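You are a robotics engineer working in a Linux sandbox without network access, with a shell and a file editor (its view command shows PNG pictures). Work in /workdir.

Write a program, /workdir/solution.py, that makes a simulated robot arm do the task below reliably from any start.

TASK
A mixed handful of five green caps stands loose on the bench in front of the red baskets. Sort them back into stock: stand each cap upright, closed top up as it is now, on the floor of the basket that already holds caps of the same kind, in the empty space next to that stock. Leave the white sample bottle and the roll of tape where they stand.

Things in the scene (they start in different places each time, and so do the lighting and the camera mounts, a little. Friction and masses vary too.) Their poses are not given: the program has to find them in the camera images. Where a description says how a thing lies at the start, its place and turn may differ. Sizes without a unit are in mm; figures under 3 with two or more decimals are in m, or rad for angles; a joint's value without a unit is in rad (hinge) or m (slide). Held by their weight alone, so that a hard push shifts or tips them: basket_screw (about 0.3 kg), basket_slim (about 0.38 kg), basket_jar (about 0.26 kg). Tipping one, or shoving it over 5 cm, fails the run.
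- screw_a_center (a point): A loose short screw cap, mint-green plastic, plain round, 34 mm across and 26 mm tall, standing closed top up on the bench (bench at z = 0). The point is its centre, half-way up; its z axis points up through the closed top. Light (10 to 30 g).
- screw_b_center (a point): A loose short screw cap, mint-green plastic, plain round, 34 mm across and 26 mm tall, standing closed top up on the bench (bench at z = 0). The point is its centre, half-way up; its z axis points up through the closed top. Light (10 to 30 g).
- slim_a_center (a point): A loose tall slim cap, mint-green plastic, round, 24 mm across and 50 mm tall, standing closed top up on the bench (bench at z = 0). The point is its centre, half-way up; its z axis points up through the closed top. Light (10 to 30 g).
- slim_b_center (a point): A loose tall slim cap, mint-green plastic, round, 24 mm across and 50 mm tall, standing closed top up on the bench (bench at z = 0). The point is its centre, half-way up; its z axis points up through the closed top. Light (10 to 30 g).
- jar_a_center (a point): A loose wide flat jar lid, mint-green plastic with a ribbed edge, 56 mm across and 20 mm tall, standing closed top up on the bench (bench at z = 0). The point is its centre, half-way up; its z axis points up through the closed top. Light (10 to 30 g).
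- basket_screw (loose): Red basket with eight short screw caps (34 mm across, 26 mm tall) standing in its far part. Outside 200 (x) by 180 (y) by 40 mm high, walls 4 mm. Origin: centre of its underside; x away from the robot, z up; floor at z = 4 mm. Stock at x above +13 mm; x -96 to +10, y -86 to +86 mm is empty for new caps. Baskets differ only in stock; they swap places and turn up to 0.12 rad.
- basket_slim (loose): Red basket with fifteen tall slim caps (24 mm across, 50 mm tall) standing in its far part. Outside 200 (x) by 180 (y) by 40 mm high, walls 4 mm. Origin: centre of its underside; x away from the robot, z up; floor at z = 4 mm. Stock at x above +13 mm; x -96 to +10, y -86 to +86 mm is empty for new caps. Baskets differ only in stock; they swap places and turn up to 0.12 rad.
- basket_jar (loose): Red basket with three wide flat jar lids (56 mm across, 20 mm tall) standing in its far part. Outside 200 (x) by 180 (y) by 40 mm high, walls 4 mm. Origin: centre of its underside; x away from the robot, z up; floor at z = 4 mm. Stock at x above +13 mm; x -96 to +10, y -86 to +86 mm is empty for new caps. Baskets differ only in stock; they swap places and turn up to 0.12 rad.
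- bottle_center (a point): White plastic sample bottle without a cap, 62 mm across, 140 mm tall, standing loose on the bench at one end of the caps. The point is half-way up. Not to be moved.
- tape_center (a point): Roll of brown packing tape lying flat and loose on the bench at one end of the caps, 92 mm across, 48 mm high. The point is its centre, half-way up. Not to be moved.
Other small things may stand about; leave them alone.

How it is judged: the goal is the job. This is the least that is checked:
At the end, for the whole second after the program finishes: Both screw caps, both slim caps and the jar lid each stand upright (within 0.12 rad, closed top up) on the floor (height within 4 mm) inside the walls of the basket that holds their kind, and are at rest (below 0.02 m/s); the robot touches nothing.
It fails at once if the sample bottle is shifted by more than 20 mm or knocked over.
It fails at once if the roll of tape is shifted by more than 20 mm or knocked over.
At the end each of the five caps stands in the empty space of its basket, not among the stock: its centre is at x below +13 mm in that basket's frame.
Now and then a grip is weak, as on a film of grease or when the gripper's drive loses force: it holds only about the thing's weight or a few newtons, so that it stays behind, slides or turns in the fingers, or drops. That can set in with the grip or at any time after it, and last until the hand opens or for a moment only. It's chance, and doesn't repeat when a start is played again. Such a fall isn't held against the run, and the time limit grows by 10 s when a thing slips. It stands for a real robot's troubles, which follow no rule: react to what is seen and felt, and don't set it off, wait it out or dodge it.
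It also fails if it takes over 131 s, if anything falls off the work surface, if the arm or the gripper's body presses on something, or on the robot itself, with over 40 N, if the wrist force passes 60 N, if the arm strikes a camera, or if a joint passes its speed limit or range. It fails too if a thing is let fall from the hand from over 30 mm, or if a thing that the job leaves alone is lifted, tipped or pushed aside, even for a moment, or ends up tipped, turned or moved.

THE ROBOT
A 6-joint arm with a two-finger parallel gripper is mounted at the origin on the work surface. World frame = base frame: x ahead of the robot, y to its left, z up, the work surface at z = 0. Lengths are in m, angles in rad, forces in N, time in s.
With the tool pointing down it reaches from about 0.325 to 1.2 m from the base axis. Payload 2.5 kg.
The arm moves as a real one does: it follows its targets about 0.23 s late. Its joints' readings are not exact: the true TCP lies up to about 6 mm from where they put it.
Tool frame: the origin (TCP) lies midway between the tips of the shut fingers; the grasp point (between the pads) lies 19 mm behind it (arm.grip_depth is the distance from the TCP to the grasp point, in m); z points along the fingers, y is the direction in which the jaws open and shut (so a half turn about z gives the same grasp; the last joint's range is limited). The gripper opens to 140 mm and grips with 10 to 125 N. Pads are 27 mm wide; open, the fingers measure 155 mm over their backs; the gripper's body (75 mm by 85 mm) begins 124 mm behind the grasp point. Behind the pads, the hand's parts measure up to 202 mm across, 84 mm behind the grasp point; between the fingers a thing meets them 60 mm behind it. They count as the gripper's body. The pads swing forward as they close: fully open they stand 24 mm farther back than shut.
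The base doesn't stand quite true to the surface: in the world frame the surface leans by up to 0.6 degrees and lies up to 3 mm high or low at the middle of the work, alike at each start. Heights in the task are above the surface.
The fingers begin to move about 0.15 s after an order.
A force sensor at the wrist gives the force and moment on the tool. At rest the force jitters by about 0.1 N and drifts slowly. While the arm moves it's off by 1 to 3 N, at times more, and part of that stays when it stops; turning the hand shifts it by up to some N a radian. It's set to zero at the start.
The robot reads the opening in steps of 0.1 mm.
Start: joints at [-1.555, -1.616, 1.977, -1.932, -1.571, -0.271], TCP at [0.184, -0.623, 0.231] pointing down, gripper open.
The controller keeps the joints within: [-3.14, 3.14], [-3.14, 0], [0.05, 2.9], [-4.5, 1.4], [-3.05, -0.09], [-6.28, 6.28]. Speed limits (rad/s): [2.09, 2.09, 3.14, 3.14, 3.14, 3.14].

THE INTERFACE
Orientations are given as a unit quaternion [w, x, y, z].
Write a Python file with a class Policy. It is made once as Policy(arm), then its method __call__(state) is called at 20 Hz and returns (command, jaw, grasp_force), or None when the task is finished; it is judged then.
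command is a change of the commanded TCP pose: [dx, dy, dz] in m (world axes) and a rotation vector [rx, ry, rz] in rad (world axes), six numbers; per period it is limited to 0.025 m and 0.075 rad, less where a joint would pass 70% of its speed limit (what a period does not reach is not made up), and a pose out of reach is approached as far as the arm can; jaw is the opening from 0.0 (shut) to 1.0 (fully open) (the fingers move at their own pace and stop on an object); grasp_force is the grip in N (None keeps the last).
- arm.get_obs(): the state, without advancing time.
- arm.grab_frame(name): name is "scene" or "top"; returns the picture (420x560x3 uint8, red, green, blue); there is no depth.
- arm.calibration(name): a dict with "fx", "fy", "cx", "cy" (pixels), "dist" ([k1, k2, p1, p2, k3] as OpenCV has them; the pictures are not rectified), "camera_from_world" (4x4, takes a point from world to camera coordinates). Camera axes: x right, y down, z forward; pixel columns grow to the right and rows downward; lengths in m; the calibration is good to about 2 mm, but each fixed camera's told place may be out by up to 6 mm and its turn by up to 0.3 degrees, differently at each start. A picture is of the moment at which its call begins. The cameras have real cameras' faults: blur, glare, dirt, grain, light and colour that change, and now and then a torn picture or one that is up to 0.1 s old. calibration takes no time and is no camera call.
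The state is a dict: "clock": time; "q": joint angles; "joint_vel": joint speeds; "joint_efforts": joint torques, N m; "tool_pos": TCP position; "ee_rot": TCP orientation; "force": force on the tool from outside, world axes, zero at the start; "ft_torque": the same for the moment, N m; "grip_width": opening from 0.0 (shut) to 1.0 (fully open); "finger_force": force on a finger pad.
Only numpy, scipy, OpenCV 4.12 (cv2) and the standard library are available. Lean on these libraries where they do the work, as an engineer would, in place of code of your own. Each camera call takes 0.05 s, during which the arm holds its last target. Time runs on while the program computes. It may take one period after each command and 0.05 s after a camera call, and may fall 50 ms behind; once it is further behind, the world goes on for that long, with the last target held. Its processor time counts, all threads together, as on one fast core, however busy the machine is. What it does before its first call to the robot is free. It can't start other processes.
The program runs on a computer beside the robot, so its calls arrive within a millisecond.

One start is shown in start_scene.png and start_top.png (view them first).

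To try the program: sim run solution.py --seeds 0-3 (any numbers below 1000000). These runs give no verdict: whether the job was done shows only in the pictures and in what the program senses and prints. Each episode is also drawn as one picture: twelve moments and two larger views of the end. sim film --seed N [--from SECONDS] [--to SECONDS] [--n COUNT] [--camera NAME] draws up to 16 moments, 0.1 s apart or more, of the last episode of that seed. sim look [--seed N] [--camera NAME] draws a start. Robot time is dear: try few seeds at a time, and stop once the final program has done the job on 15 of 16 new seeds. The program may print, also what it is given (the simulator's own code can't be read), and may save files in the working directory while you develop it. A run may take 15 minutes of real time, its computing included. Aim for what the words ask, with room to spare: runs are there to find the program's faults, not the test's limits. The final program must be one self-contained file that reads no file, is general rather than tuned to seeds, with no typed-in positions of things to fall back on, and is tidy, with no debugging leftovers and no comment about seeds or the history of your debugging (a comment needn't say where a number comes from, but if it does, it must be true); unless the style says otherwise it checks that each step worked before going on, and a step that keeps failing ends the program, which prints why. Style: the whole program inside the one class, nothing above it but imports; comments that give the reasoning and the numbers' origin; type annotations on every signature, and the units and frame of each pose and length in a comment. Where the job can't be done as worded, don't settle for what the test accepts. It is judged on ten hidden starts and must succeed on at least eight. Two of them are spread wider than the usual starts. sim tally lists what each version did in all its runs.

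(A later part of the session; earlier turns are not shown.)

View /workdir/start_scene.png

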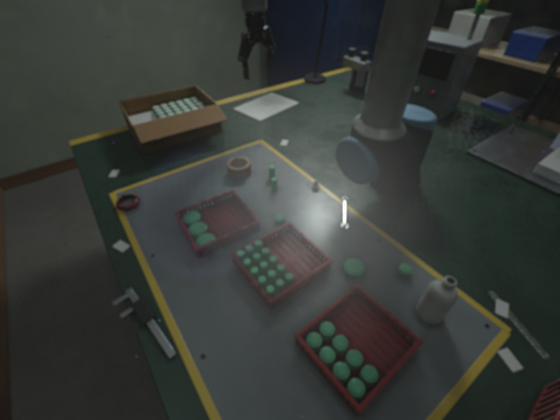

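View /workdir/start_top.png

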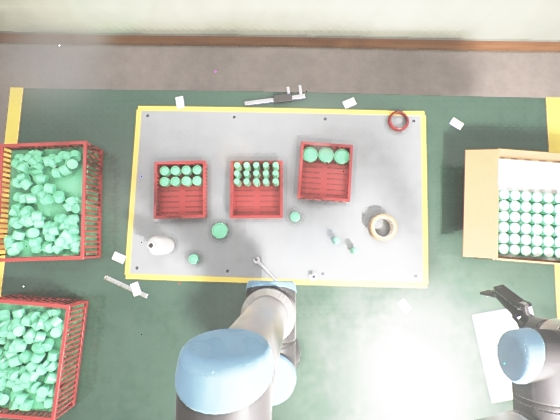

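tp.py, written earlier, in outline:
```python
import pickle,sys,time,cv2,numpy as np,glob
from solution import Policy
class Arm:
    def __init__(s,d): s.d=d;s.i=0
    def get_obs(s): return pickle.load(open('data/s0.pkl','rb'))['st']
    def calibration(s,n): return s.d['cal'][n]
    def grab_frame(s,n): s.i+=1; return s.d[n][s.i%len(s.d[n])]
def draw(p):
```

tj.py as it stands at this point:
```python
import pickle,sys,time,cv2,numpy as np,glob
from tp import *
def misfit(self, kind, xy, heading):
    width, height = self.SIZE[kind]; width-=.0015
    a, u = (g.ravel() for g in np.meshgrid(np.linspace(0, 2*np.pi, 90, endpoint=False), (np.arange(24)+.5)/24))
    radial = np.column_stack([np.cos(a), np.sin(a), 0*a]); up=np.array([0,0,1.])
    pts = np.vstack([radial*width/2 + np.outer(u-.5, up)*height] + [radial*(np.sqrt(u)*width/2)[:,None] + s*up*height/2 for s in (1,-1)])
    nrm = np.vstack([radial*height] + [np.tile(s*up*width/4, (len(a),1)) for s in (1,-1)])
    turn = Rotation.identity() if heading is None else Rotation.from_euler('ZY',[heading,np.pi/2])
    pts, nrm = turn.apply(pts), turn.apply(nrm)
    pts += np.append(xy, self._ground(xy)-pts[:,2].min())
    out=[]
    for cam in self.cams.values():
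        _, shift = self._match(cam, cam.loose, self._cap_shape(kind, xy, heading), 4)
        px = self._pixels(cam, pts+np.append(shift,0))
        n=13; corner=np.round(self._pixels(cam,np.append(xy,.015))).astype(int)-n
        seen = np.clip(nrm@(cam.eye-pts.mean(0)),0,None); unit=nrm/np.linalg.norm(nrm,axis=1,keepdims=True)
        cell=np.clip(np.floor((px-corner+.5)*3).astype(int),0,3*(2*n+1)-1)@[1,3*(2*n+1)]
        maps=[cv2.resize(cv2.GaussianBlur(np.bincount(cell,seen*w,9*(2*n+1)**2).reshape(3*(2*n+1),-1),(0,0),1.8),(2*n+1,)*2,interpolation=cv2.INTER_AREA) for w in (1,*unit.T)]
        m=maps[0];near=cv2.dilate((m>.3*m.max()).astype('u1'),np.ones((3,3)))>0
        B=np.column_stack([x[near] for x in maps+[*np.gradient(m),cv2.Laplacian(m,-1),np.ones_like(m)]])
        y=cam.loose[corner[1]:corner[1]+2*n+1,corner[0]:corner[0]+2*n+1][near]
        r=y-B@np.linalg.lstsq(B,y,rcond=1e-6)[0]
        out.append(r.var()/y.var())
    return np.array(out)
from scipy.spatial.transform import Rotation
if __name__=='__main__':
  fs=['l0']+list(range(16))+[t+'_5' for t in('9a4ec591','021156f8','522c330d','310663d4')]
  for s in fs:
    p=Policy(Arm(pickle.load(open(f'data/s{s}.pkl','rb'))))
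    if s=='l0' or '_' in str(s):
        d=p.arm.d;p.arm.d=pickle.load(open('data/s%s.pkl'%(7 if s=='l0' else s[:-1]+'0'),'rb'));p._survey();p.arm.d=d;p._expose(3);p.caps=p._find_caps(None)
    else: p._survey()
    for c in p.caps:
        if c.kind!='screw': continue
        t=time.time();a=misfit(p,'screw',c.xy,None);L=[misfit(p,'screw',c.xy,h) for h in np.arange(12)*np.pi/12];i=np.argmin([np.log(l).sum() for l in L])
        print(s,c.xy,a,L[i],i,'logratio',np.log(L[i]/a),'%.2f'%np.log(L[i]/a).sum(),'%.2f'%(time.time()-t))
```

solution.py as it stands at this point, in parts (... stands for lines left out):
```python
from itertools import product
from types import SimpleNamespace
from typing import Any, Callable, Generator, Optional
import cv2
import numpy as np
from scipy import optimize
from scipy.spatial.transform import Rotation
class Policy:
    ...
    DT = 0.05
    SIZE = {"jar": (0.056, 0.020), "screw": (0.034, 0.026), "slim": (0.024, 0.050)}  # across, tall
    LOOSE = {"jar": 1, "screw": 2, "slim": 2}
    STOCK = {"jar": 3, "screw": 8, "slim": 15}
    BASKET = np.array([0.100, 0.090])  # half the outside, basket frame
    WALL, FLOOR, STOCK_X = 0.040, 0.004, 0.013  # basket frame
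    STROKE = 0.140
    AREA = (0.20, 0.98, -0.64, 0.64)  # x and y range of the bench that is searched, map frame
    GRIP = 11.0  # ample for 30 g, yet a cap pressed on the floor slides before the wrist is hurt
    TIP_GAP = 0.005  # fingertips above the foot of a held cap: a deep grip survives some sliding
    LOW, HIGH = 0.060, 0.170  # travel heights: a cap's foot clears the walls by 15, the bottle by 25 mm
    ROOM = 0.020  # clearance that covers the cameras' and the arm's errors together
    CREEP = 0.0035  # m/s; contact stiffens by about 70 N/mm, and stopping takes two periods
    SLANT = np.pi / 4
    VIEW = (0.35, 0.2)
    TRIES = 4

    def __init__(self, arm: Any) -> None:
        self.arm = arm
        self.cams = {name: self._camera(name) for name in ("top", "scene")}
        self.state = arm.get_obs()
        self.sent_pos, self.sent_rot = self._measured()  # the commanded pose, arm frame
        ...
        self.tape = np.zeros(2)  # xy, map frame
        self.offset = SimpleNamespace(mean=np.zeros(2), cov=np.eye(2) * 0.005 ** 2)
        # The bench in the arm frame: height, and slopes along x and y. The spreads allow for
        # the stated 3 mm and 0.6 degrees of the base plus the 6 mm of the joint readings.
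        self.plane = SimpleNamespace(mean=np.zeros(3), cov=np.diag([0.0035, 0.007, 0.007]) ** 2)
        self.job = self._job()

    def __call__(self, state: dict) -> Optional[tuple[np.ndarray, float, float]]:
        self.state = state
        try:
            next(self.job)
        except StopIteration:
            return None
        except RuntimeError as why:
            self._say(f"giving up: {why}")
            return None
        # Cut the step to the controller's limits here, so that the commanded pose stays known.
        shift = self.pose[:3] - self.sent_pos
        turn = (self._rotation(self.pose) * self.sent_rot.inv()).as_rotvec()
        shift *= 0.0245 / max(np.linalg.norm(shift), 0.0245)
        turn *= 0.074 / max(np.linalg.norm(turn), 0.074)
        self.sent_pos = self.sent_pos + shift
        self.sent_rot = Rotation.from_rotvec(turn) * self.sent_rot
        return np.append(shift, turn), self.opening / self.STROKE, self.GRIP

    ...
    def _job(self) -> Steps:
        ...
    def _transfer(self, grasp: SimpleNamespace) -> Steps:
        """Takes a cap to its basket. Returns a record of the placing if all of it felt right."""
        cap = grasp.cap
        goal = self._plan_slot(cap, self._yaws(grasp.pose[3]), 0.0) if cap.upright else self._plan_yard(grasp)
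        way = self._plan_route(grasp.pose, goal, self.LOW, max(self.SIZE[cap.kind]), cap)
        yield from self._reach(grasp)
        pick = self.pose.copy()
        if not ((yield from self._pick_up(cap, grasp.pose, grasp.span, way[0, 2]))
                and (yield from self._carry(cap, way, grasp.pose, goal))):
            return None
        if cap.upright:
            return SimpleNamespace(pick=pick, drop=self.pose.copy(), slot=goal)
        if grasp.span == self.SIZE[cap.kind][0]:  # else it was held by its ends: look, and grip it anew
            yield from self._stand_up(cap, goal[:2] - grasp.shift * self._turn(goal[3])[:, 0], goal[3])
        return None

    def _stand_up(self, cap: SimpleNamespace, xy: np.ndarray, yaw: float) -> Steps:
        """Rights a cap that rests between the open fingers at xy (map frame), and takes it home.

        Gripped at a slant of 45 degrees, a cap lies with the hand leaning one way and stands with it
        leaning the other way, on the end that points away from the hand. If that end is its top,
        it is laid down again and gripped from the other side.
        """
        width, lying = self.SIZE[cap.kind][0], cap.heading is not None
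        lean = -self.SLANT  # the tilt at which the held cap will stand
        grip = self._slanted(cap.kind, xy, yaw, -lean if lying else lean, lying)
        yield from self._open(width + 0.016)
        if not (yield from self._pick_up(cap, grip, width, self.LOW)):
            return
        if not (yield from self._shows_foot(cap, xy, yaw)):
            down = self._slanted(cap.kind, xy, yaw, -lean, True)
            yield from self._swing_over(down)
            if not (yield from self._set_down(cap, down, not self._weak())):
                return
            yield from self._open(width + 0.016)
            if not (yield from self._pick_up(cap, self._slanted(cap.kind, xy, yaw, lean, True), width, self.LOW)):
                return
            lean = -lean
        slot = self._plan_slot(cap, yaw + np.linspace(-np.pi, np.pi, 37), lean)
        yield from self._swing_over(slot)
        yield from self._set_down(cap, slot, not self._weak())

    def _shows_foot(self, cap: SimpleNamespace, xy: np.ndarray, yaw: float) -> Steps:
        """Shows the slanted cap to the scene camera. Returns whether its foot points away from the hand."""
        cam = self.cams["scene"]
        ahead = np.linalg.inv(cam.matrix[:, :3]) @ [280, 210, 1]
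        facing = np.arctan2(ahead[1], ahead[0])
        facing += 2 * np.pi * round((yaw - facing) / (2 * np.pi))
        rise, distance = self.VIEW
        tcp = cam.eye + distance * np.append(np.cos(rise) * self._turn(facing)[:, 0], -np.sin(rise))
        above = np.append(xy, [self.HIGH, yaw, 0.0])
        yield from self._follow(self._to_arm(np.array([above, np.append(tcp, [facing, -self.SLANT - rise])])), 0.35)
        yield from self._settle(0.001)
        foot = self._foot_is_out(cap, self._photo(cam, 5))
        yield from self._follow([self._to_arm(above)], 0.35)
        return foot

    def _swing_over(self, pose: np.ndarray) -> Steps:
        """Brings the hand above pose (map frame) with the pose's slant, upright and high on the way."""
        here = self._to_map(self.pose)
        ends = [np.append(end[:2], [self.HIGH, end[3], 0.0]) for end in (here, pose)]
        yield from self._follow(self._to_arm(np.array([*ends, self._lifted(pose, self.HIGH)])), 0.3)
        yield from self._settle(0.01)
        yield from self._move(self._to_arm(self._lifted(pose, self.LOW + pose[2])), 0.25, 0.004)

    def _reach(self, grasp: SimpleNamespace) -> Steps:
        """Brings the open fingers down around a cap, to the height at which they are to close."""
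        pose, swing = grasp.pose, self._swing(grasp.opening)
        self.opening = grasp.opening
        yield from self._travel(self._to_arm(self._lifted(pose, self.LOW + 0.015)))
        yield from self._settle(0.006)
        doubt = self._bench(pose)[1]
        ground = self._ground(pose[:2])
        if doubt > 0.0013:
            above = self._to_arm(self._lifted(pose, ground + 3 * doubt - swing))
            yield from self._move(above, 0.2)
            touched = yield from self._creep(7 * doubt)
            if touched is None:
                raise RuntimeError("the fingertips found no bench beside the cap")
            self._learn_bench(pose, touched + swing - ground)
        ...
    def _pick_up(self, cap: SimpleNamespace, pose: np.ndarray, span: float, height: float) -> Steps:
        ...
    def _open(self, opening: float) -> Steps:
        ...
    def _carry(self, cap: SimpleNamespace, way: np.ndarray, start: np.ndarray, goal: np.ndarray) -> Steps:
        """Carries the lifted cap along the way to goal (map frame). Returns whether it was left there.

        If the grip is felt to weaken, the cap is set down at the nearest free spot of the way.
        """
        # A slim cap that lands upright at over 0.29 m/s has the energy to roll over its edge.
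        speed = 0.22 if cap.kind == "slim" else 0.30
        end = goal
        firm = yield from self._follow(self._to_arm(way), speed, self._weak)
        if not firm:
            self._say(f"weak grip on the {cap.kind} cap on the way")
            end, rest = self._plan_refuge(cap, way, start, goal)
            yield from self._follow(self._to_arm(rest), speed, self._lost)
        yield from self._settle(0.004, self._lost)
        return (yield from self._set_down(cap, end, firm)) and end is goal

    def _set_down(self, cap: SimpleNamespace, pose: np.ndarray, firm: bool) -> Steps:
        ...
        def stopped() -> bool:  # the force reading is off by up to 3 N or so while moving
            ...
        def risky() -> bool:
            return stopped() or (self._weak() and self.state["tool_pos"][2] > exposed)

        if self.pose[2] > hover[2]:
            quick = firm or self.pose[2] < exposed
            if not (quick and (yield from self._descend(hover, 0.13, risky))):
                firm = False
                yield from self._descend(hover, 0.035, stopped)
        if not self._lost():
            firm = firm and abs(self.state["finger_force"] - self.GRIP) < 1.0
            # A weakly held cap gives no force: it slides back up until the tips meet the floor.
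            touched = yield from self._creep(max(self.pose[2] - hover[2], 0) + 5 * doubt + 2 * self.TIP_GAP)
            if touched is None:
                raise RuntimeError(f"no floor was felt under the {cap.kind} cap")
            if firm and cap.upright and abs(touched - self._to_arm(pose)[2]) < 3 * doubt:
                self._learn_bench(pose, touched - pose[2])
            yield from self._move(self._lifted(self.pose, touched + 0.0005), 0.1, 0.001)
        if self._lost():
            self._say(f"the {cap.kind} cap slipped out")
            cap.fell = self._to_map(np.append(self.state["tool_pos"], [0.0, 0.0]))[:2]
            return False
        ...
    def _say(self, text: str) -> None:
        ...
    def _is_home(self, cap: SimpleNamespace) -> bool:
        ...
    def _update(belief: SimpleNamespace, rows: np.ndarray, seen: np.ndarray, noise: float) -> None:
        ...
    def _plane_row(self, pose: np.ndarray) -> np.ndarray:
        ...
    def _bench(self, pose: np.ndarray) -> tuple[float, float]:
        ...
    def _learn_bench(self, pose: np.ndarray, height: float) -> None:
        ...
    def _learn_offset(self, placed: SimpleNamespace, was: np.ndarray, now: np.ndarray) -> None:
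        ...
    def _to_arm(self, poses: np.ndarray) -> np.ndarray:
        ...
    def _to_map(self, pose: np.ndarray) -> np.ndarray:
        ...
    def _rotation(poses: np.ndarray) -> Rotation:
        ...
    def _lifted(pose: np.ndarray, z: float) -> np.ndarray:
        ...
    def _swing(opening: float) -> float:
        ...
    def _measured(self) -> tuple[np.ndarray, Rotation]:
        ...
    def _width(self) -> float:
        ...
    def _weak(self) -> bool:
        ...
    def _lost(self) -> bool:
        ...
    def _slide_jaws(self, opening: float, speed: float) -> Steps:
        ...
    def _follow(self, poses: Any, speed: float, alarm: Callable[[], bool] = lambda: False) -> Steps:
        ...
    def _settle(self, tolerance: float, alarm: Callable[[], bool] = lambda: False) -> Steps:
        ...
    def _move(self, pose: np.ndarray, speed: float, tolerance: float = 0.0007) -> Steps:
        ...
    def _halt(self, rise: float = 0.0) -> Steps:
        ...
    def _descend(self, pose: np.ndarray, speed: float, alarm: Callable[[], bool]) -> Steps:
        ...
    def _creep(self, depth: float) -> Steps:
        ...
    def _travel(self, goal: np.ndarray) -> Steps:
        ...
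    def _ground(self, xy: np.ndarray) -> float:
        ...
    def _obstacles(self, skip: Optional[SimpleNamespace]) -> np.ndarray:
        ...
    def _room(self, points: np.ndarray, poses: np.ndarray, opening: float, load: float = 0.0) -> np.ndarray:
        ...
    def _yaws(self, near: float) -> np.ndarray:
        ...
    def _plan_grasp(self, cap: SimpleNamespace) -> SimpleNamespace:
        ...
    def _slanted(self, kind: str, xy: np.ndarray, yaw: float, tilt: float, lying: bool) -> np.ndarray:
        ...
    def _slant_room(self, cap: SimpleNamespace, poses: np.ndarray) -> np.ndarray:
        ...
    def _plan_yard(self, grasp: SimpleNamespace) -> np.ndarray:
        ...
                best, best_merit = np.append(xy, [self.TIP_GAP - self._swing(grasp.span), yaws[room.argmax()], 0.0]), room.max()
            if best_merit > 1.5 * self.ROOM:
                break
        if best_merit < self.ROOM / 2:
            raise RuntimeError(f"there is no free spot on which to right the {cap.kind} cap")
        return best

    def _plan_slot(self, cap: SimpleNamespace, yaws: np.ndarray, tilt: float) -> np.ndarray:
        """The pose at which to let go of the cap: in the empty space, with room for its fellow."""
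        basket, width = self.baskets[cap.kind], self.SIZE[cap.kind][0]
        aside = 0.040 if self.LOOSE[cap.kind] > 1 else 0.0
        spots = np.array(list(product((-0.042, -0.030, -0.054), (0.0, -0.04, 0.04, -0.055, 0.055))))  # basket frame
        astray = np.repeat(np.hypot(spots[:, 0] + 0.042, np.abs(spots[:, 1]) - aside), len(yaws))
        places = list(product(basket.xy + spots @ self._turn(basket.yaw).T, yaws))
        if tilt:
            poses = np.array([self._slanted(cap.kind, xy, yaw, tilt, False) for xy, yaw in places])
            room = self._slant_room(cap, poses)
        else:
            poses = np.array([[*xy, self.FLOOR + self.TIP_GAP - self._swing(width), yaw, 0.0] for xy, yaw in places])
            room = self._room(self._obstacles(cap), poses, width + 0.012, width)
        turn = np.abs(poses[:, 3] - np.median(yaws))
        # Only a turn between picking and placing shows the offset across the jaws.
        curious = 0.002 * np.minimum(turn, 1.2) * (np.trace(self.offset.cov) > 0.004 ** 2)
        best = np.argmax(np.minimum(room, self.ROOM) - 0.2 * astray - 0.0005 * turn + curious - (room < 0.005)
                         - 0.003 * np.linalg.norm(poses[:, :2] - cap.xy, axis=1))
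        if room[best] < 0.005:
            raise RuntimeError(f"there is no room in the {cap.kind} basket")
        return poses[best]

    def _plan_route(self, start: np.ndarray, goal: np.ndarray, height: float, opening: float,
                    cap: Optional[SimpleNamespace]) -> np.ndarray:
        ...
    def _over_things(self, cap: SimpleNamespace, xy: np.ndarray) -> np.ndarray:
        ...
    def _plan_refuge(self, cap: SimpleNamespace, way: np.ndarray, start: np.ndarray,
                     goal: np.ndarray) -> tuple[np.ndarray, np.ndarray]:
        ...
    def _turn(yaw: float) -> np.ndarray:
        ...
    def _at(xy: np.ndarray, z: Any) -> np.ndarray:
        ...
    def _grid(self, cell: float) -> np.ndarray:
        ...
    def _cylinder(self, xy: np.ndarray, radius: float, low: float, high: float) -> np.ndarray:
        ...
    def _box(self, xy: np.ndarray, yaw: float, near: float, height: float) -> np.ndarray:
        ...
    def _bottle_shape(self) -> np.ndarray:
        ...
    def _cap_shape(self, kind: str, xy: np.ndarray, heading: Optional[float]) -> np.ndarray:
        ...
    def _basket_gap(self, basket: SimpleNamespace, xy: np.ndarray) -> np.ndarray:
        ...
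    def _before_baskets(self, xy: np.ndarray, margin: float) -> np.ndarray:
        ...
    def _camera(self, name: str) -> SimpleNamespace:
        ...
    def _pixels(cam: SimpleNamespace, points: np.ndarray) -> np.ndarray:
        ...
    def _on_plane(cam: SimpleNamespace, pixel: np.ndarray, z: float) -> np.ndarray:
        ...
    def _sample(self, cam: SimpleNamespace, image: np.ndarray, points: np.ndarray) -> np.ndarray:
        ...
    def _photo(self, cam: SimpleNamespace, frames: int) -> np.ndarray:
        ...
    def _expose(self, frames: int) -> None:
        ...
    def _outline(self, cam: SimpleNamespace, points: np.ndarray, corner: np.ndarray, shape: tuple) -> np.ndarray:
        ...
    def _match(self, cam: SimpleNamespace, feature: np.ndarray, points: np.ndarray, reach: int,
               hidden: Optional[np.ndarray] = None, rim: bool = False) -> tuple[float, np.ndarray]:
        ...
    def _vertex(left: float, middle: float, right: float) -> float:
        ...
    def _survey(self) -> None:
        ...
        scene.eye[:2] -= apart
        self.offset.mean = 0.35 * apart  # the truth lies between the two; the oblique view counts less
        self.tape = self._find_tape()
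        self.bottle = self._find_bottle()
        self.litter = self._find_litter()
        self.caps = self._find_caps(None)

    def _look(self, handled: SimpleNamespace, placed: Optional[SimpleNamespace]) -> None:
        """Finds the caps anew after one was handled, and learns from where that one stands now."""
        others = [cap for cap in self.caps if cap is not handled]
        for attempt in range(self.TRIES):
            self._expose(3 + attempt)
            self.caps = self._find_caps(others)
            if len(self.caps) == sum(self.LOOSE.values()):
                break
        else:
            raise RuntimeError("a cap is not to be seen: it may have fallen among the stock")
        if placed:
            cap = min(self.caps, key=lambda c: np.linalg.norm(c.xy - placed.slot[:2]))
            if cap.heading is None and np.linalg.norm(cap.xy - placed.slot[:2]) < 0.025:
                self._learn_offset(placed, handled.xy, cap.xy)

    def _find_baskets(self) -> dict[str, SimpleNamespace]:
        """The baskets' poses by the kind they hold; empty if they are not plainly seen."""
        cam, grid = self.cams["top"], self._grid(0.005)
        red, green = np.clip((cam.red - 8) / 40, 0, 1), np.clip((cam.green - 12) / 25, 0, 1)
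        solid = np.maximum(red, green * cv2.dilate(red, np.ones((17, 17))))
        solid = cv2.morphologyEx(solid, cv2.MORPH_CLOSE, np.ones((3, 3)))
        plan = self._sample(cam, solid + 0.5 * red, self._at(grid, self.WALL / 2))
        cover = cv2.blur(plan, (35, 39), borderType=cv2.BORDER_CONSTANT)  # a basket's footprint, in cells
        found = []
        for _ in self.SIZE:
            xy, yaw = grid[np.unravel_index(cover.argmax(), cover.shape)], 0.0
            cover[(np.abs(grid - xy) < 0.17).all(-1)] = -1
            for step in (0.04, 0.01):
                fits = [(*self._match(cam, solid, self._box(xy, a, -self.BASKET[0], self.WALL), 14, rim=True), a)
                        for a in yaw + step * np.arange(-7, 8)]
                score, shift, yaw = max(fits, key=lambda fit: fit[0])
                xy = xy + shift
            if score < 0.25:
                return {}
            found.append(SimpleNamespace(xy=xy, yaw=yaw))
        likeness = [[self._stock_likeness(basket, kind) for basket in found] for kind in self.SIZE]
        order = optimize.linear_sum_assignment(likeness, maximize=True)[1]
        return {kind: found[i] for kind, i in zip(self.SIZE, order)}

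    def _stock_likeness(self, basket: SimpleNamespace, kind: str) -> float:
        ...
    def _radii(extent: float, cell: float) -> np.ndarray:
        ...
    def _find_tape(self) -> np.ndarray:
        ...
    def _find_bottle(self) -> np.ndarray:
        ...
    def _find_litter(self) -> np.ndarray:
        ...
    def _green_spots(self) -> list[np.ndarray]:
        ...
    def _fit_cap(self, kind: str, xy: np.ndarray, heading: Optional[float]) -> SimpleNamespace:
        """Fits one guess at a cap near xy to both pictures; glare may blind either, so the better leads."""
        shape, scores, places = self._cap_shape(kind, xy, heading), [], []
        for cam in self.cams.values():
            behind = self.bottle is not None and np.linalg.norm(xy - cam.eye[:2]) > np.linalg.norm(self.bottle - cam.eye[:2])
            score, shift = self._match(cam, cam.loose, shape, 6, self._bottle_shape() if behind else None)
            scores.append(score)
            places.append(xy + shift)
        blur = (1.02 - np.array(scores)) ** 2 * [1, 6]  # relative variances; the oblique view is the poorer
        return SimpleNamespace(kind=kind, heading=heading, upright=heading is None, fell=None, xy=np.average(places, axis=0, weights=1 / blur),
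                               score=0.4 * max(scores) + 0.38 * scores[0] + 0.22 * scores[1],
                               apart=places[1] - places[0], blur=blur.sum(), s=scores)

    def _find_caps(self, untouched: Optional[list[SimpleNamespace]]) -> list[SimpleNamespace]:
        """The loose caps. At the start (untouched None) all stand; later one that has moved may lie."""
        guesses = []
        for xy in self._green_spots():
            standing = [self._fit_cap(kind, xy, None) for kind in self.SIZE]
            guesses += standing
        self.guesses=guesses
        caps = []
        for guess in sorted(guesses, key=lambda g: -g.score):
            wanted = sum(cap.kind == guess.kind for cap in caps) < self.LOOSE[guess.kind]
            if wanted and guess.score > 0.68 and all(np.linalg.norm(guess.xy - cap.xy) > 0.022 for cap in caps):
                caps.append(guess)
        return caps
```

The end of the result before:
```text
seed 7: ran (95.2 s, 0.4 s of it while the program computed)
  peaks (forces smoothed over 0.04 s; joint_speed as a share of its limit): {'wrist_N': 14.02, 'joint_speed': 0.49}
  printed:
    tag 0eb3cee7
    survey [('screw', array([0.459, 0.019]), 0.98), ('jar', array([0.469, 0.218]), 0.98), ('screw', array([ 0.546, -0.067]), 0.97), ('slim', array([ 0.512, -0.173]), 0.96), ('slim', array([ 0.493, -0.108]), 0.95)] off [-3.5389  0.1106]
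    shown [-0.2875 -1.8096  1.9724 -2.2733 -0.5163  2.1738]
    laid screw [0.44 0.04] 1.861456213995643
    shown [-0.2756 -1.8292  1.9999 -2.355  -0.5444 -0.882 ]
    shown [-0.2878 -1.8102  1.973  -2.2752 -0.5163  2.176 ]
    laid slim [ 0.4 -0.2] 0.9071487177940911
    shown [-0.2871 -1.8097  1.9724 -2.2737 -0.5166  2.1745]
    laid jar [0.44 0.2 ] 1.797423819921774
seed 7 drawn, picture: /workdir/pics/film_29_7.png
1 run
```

```bash
cd /workdir; cat > zc.py <<'E'
import pickle,cv2,numpy as np,sys,glob
exec(open('v2.py').read().split('X,Y=')[0])
R=[]
for f in sys.argv[1:]:
    d=pickle.load(open(f,'rb'));im=np.mean(d['scene'][-5:],0).astype('u1');u=proj(d['cal']['scene'],d['st']['tool_pos'][None])[0]
    o=cv2.resize(cv2.getRectSubPix(im,(110,110),(round(float(u[0]))+.5,round(float(u[1]))+.5)),None,fx=4,fy=4,interpolation=cv2.INTER_CUBIC);cv2.putText(o,f[6:],(5,15),0,.5,(255,255,0));R.append(o)
while len(R)%4:R.append(R[0]*0)
cv2.imwrite('r.png',np.vstack([np.hstack(R[i:i+4]) for i in range(0,len(R),4)])[...,::-1])
E
python3 zc.py data/s0eb3cee7_c*
```

View /workdir/r.png

View /workdir/pics/film_29_7.png

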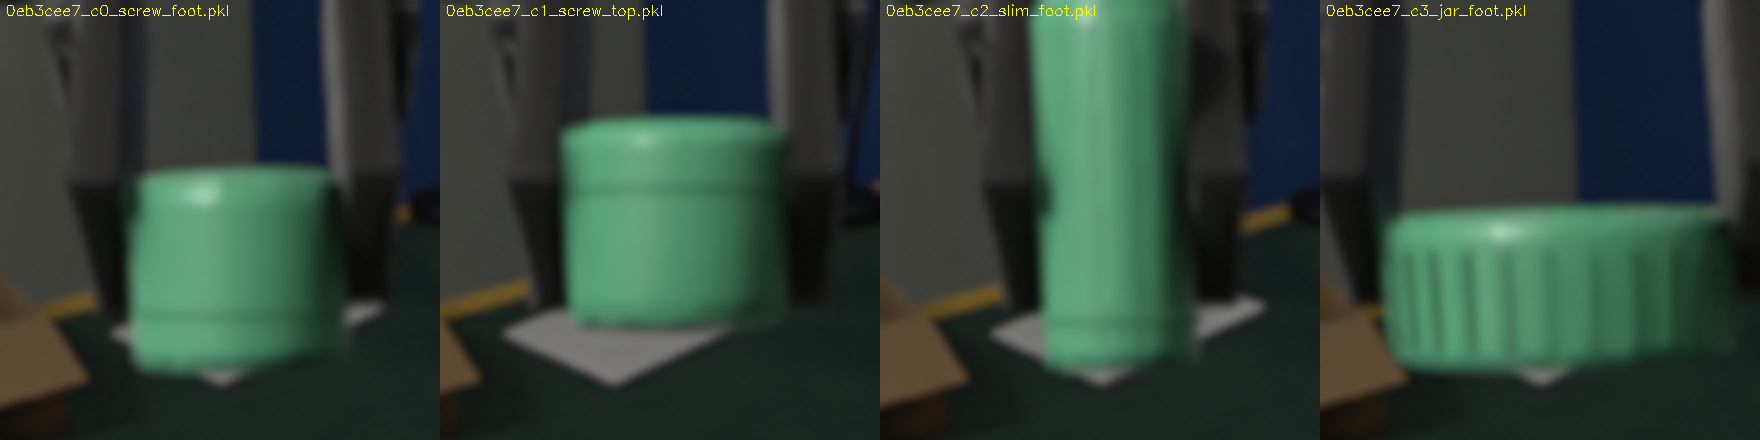

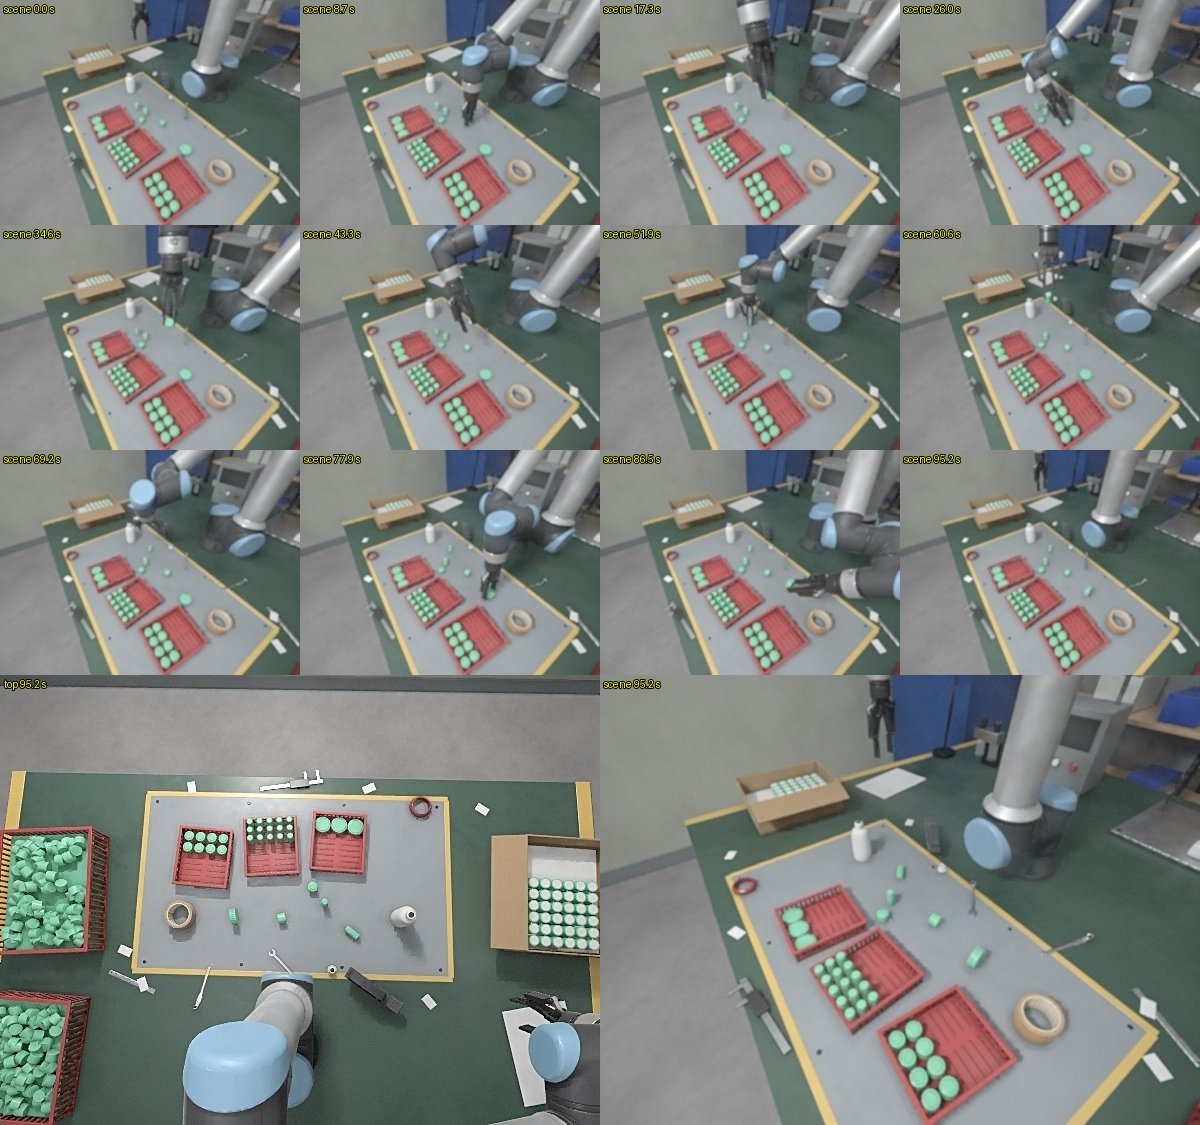

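```bash
cd /workdir; python3 - <<'E'
s=open('solution.py').read()
a=s.index("    def _stand_up(");b=s.index("    def _swing_over(")
s=s[:a]+'''    def _stand_up(self, cap: SimpleNamespace, xy: np.ndarray, yaw: float) -> Steps:
        """Rights a cap that rests between the open fingers at xy (map frame), and takes it home.

        Gripped at a slant of 45 degrees, a cap lies with the hand leaning one way and stands with it
        leaning the other way, on its outer end. If that end is its top, it is laid down and gripped
        from the other side.
        """
        width, lying = self.SIZE[cap.kind][0], cap.heading is not None
        yield from self._open(width + 0.016)
        if not (yield from self._pick_up(cap, self._slanted(cap.kind, xy, yaw, self.SLANT, lying), width, self.LOW)):
            return
        cap.tumbled = True  # should it fall from now on, it may land any way up
        # lean is the tilt at which the cap stands. From afar a short cap looks much the same lying
        # as standing; if the guess was wrong the camera is shown an end, and the other lean is tried.
        for lean in (-self.SLANT, self.SLANT) if lying else (self.SLANT, -self.SLANT):
            outer = yield from self._inspect(cap, xy, yaw, lean)
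            if self._lost():
                return self._say(f"the {cap.kind} cap slipped out")
            if outer:
                break
        else:
            self._say(f"the {cap.kind} cap sits askew in the fingers")
            lean = -self.SLANT
        down = self._slanted(cap.kind, xy, yaw, -lean, True)
        if outer != "foot":
            yield from self._swing_over(down)
            if not (yield from self._set_down(cap, down, not self._weak())) or not outer:
                return
            yield from self._open(width + 0.016)
            if not (yield from self._pick_up(cap, self._slanted(cap.kind, xy, yaw, lean, True), width, self.LOW)):
                return
            lean = -lean
        slot = self._plan_slot(cap, self.park[3] + np.linspace(-np.pi, np.pi, 37), lean, yaw)
        yield from self._swing_over(slot)
        cap.tumbled = not (yield from self._set_down(cap, slot, not self._weak()))

    def _inspect(self, cap: SimpleNamespace, xy: np.ndarray, yaw: float, lean: float) -> Steps:
        """Holds the cap side-on before the scene camera and comes back over xy (map frame).

        Returns what its outer end is, "foot" or "top"; None if it is not seen side-on.
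        """
        cam = self.cams["scene"]
        ahead = np.linalg.solve(cam.matrix[:, :3], [280, 210, 1])
        bearing = np.arctan2(ahead[1], ahead[0])
        # 0.35 rad below the lens is well inside the picture, and 0.17 m gives 0.6 mm per pixel.
        # The fingers point at the camera, so the rest of the arm is farther away from it.
        dip = 0.35
        tcp = cam.eye + 0.17 * np.append(np.cos(dip) * self._turn(bearing)[:, 0], -np.sin(dip))
        heading = bearing + np.pi * (lean > 0)
        show = np.append(tcp, [heading, lean + np.sign(lean) * dip])
        # The hand is turned while upright; it leans only on the way up.
        above = np.append(xy, [self.HIGH, heading, 0.0])
        yield from self._follow(self._to_arm(np.array([np.append(xy, [self.HIGH, yaw, 0.0]), above, show])), 0.35)
        yield from self._settle(0.001)
        outer = self._outer_end(cap.kind, show, lean)
        yield from self._follow([self._to_arm(above)], 0.35)
        return outer

'''+s[b:]
s=s.replace("    VIEW = (0.35, 0.2)\n","")
s=s.replace("def _plan_slot(self, cap: SimpleNamespace, yaws: np.ndarray, tilt: float)","def _plan_slot(self, cap: SimpleNamespace, yaws: np.ndarray, tilt: float, now: float)")
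s=s.replace("turn = np.abs(poses[:, 3] - np.median(yaws))","turn = np.abs(poses[:, 3] - now)  # from the hand's heading at the pick")
s=s.replace("        goal = self._plan_slot(cap, self._yaws(grasp.pose[3]), 0.0) if cap.upright else self._plan_yard(grasp)","        yaw = grasp.pose[3]\n        goal = self._plan_slot(cap, self._yaws(yaw), 0.0, yaw) if cap.upright else self._plan_yard(grasp)")
s=s.replace("            cap.fell = self._to_map(np.append(self.state[\"tool_pos\"], [0.0, 0.0]))[:2]\n","")
s=s.replace('''            end, rest = self._plan_refuge(cap, way, start, goal)
            yield from self._follow(self._to_arm(rest), speed, self._lost)
        yield from self._settle(0.004, self._lost)
''','''            onset = self.state["tool_pos"][:2] - self.offset.mean
            end, rest = self._plan_refuge(cap, way, start, goal)
            if not ((yield from self._follow(self._to_arm(rest), speed, self._lost))
                    and (yield from self._settle(0.004, self._lost))):
                stretch = np.linspace(onset, self._to_map(self.pose)[:2], 8)
                cap.tumbled = cap.tumbled or self._over_things(cap, stretch).any()
        yield from self._settle(0.004, self._lost)
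''')
s=s.replace("upright=heading is None, fell=None, xy=","upright=heading is None, tumbled=False,\n                               xy=")
a=s.index("    def _look(");b=s.index("    def _find_baskets(")
s=s[:a]+'''    def _look(self, handled: SimpleNamespace, placed: Optional[SimpleNamespace]) -> None:
        """Finds the caps anew after one was handled, and learns from where that one stands now."""
        known = [cap for cap in self.caps if cap is not handled]
        if placed:
            known.append(SimpleNamespace(kind=handled.kind, xy=placed.slot[:2], heading=None, upright=True))
        for attempt in range(self.TRIES):
            self._expose(3 + attempt)
            self.caps = self._find_caps(known)
            if len(self.caps) == sum(self.LOOSE.values()):
                break
        else:
            raise RuntimeError("a cap is not to be seen: it may have fallen among the stock")
        for cap in self.caps:
            same = self._same_cap(cap.xy, [old for old in known if old.kind == cap.kind])
            if same:
                cap.upright = same.upright
                if placed and same is known[-1]:
                    self._learn_offset(placed, handled.xy, cap.xy)
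            elif cap.kind != "slim":  # too tall to land on its head, and plain to see when it lies
                # A short cap stays upright through a plain fall, but not if it strikes an edge.
                if cap.kind == "screw":
                    cap.heading = self._judge_lie(cap, 0.0 if handled.tumbled else 0.8)
                cap.upright = cap.heading is None and not (handled.tumbled and cap.kind == handled.kind)

    @staticmethod
    def _same_cap(xy: np.ndarray, known: list[SimpleNamespace]) -> Optional[SimpleNamespace]:
        return next((cap for cap in known if np.linalg.norm(cap.xy - xy) < 0.018), None)

'''+s[b:]
a=s.index("    def _find_caps(")
s=s[:a]+'''    def _find_caps(self, known: Optional[list[SimpleNamespace]]) -> list[SimpleNamespace]:
        """The loose caps. At the start (known is None) all stand; later, one at a new place may lie."""
        guesses = []
        for xy in self._green_spots():
            same = self._same_cap(xy, known or [])
            if same:
                guesses.append(self._fit_cap(same.kind, same.xy, same.heading))
                continue
            standing = [self._fit_cap(kind, xy, None) for kind in self.SIZE]
            guesses += standing
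            if known is not None and max(guess.score for guess in standing) > 0.55:
                for kind, heading in product(("slim", "jar"), self.HEADINGS):
                    guesses.append(self._fit_cap(kind, xy, heading))
                    guesses[-1].score -= 0.02  # among so many guesses one may fit well by chance
        caps: list[SimpleNamespace] = []
        for guess in sorted(guesses, key=lambda g: -g.score):
            wanted = sum(cap.kind == guess.kind for cap in caps) < self.LOOSE[guess.kind]
            if wanted and guess.score > 0.68 and all(np.linalg.norm(guess.xy - cap.xy) > 0.022 for cap in caps):
                caps.append(guess)
        return caps

    def _judge_lie(self, cap: SimpleNamespace, evidence: float) -> Optional[float]:
        """The heading of a short cap if its shading says, by that much evidence, that it lies."""
        lying = [self._misfit(cap, heading) for heading in self.HEADINGS]
        self.dbg_ratio = self._misfit(cap, None) - min(lying)
        return self.HEADINGS[np.argmin(lying)] if self._misfit(cap, None) - min(lying) > evidence else None

    def _misfit(self, cap: SimpleNamespace, heading: Optional[float]) -> float:
        """The logarithm of what a shaded cylinder leaves unexplained in the two pictures.

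        The light is unknown, so brightness is fitted as a linear function of the surface's normal.
        """
        width, height = self.SIZE[cap.kind]
        angle, u = (g.ravel() for g in np.meshgrid(np.arange(90) * np.pi / 45, (np.arange(24) + 0.5) / 24))
        out, up = np.column_stack([np.cos(angle), np.sin(angle), 0 * angle]), np.array([0.0, 0.0, 1.0])
        face = out * np.sqrt(u)[:, None] * (width / 2 - 0.001)  # the edges are rounded
        points = np.vstack([out * (width / 2 - 0.0005) + np.outer(u - 0.5, up) * height,
                            face + up * height / 2, face - up * height / 2])
        normals = np.vstack([out, 0 * out + up, 0 * out - up])
        areas = np.repeat([height, width / 4, width / 4], len(u))
        turn = Rotation.identity() if heading is None else Rotation.from_euler("ZY", [heading, np.pi / 2])
        points, normals = turn.apply(points), turn.apply(normals)
        points += np.append(cap.xy, self._ground(cap.xy) - points[:, 2].min())
        total, size = 0.0, 31  # a window of that many pixels, drawn three times finer
        for cam in self.cams.values():
            shift = self._match(cam, cam.loose, self._cap_shape(cap.kind, cap.xy, heading), 4)[1]
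            corner = np.round(self._pixels(cam, np.append(cap.xy, height / 2))) - size // 2
            cells = np.clip(3 * (self._pixels(cam, points + np.append(shift, 0)) - corner + 0.5), 0, 3 * size - 1)
            seen = areas * np.clip(normals @ (cam.eye - points.mean(0)), 0, None)
            fine = [np.bincount(cells.astype(int) @ [1, 3 * size], seen * weight, 9 * size ** 2).reshape(3 * size, -1)
                    for weight in (1.0, *normals.T)]
            picture = cv2.getRectSubPix(cam.loose, (size, size), tuple(corner + size // 2))
            near = cv2.dilate(cv2.resize(fine[0], picture.shape, interpolation=cv2.INTER_AREA), np.ones((3, 3))) > 0
            residues = []
            for blur in (1.5, 2.5, 3.7):
                maps = [cv2.GaussianBlur(layer, (0, 0), blur)[1::3, 1::3] for layer in fine]
                # The silhouette's derivatives take up what is left of shift and sharpening.
                maps += [*np.gradient(maps[0]), cv2.Laplacian(maps[0], -1), np.ones(picture.shape)]
                terms = np.column_stack([layer[near] for layer in maps])
                residue = picture[near] - terms @ np.linalg.lstsq(terms, picture[near], rcond=1e-6)[0]
                residues.append(residue.var() / (picture[near].var() + 1e-6))
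            total += np.log(min(residues) + 0.01)
        return total

    def _outer_end(self, kind: str, pose: np.ndarray, lean: float) -> Optional[str]:
        """Reads a close-up of the cap, held at pose (map frame): "foot", "top", or None if not side-on.

        Seen close, screw and slim caps have a groove 6.5 mm above the foot, and the lid's ribs run
        down to its foot but stop short of its top.
        """
        cam, (width, height), cell = self.cams["scene"], self.SIZE[kind], 0.0004
        hand = self._rotation(pose)
        outwards, across = hand.apply([[-np.sin(lean), 0, np.cos(lean)], [0, 1, 0]])
        to_lens = (cam.eye - pose[:3]) / np.linalg.norm(cam.eye - pose[:3])
        a, b = np.meshgrid(np.arange(-0.065, 0.04, cell), np.arange(-0.05, 0.05, cell), indexing="ij")
        view = self._sample(cam, self._photo(cam, 5), pose[:3] + 0.013 * to_lens + a[..., None] * outwards + b[..., None] * across)
        green = np.clip(view[..., 1] - view[..., 0], 0, None)
        radii = self._radii(max(width, height) / 2 + 0.005, cell)
        steps = radii[len(radii) // 2]  # distances from the middle along a row or a column
        side = ((steps[:, None] < height / 2) & (steps < width / 2)).astype(np.float32)
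        fits = [cv2.minMaxLoc(cv2.matchTemplate(green, shape, cv2.TM_CCOEFF_NORMED))
                for shape in (side, (radii < width / 2).astype(np.float32))]
        self.dbg_fit = [fit[1] for fit in fits]
        if fits[0][1] < max(fits[1][1], 0.5):
            return None
        column, row = np.array(fits[0][3]) + len(radii) // 2
        half = round(0.3 * width / cell)
        strip = np.log(view.sum(2) + 10)[:, column - half:column + half + 1]
        if kind == "jar":
            ribs = np.abs(cv2.GaussianBlur(strip, (0, 0), 1) - cv2.GaussianBlur(strip, (0, 0), 4, sigmaY=1))
            mark, above_foot = np.median(ribs, axis=1), np.arange(0.002, 0.004, cell)
        else:
            profile = cv2.GaussianBlur(strip, (0, 0), 1).mean(1)
            mark = np.minimum(np.roll(profile, 5), np.roll(profile, -5)) - profile  # darker than 2 mm to either side
            above_foot = np.arange(0.0045, 0.009, cell)
        rows = np.round((height / 2 - above_foot) / cell).astype(int)
        self.dbg_mark = (mark[row + rows].max(), mark[row - rows].max())
        return "foot" if mark[row + rows].max() > mark[row - rows].max() else "top"
'''
s=s.replace("    TRIES = 4\n","    HEADINGS = np.arange(12) * np.pi / 12  # tried for the axis of a lying cap\n    TRIES = 4\n")
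open('solution.py','w').write(s)
w=open('wrap.txt').read()
w=w.replace("    def __call__","""    def _outer_end(s, *a):
        s.frames = {}; s.dbg_mark = None
        r = super()._outer_end(*a); s.nlook += 1; s.frames['args'] = a; s.dump('c%d' % s.nlook); print(' %.1f closeup' % s.state['clock'], r, np.array(s.dbg_fit), np.array(s.dbg_mark)); return r
    def _judge_lie(s, c, e):
        r = super()._judge_lie(c, e); print('  judge', r, e, '%.2f' % s.dbg_ratio); return r
    def __call__""")
open('wrap.txt','w').write(w)
E
cat > tj.py <<'E'
from tp import *
fs=['l0','0eb3cee7_L']+list(range(16))+[t+'_5' for t in('9a4ec591','021156f8','522c330d','310663d4')]
for s in fs:
    p=Policy(Arm(pickle.load(open(f'data/s{s}.pkl','rb'))))
    if s=='l0' or '_' in str(s):
        d=p.arm.d;p.arm.d=pickle.load(open('data/s%s.pkl'%(7 if s=='l0' else s[:-1]+'0'),'rb'));p._survey();p.arm.d=d;p._expose(3);p.caps=p._find_caps([])
        print([(c.kind,c.heading and round(c.heading,2),round(c.score,2)) for c in p.caps])
    else: p._survey()
    t=time.time();print(s,[(p._judge_lie(c,0),round(float(p.dbg_ratio),2)) for c in p.caps if c.kind=='screw'],round(time.time()-t,2))
for f in sorted(glob.glob('data/s0eb3cee7_c*_*')):
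    d=pickle.load(open(f,'rb'));d['scene']=d['scene'][-5:];p=Policy(Arm(d));lean=p.SLANT*(1 if 'top' in f else -1)
    pose=np.r_[d['st']['tool_pos'],.96 if lean>0 else -2.18,lean+np.sign(lean)*.35]
    print(f,p._outer_end(f.split('_')[2],pose,lean),p.dbg_fit,p.dbg_mark)
E
OMP_NUM_THREADS=1 python3 tj.py
```

```text
[('jar', None, 0.98), ('screw', None, 0.97), ('slim', np.float64(1.83), 0.96), ('slim', None, 0.95), ('screw', None, 0.94)]
l0 [(np.float64(0.7853981633974483), 0.12), (np.float64(1.832595714594046), 1.55)] 0.19
[('screw', None, 0.97), ('screw', None, 0.95), ('slim', None, 0.95), ('slim', np.float64(0.79), 0.95), ('jar', np.float64(1.83), 0.94)]
0eb3cee7_L [(np.float64(0.7853981633974483), 0.15), (np.float64(1.832595714594046), 1.91)] 0.18
0 [(np.float64(1.0471975511965976), 0.25), (None, -1.0)] 0.15
1 [(None, -0.87), (np.float64(1.0471975511965976), 0.07)] 0.17
2 [(np.float64(0.7853981633974483), 0.12), (None, -0.25)] 0.17
3 [(None, -0.07), (None, -0.02)] 0.17
4 [(None, -0.15), (np.float64(2.8797932657906435), 0.18)] 0.16
5 [(None, -0.02), (np.float64(1.0471975511965976), 0.58)] 0.17
6 [(None, -0.05), (np.float64(2.6179938779914944), 0.39)] 0.17
7 [(np.float64(0.7853981633974483), 0.24), (np.float64(0.7853981633974483), 0.14)] 0.15
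8 [(None, -0.1), (np.float64(1.832595714594046), 0.04)] 0.15
9 [(np.float64(1.0471975511965976), 0.43), (np.float64(1.0471975511965976), 0.68)] 0.15
10 [(None, -0.08), (np.float64(1.0471975511965976), 0.03)] 0.14
11 [(np.float64(1.832595714594046), 0.52), (None, -0.86)] 0.17
12 [(None, -1.07), (None, -0.6)] 0.18
13 [(None, -0.26), (None, -0.45)] 0.18
14 [(np.float64(0.5235987755982988), 0.38), (None, -0.28)] 0.16
15 [(None, -0.21), (np.float64(2.6179938779914944), 0.23)] 0.18
[('jar', None, 0.97), ('slim', None, 0.94), ('screw', None, 0.94), ('slim', None, 0.93), ('screw', None, 0.91)]
9a4ec591_5 [(np.float64(0.7853981633974483), 0.63), (np.float64(1.0471975511965976), 0.16)] 0.18
[('screw', None, 0.98), ('jar', None, 0.97), ('screw', None, 0.95), ('slim', None, 0.95), ('slim', None, 0.95)]
021156f8_5 [(None, -0.09), (np.float64(1.0471975511965976), 0.55)] 0.15
[('jar', None, 0.96), ('screw', None, 0.93), ('screw', None, 0.91), ('slim', None, 0.9), ('slim', None, 0.88)]
522c330d_5 [(np.float64(2.8797932657906435), 0.17), (np.float64(2.8797932657906435), 0.13)] 0.18
[('jar', None, 0.96), ('screw', None, 0.96), ('screw', None, 0.95), ('slim', None, 0.89), ('slim', None, 0.89)]
310663d4_5 [(None, -0.2), (None, -0.12)] 0.17
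data/s0eb3cee7_c0_screw_foot.pkl foot [0.8110654354095459, 0.7964988350868225] (np.float32(0.06470394), np.float32(-0.0016956329))
data/s0eb3cee7_c1_screw_top.pkl top [0.8476496934890747, 0.8149277567863464] (np.float32(-0.011066437), np.float32(0.07997942))
data/s0eb3cee7_c2_slim_foot.pkl foot [0.8489965796470642, 0.6268812417984009] (np.float32(0.067502975), np.float32(-0.0067276955))
data/s0eb3cee7_c3_jar_foot.pkl foot [0.7675513625144958, 0.5161433815956116] (np.float32(0.039057255), np.float32(0.00466156))
```

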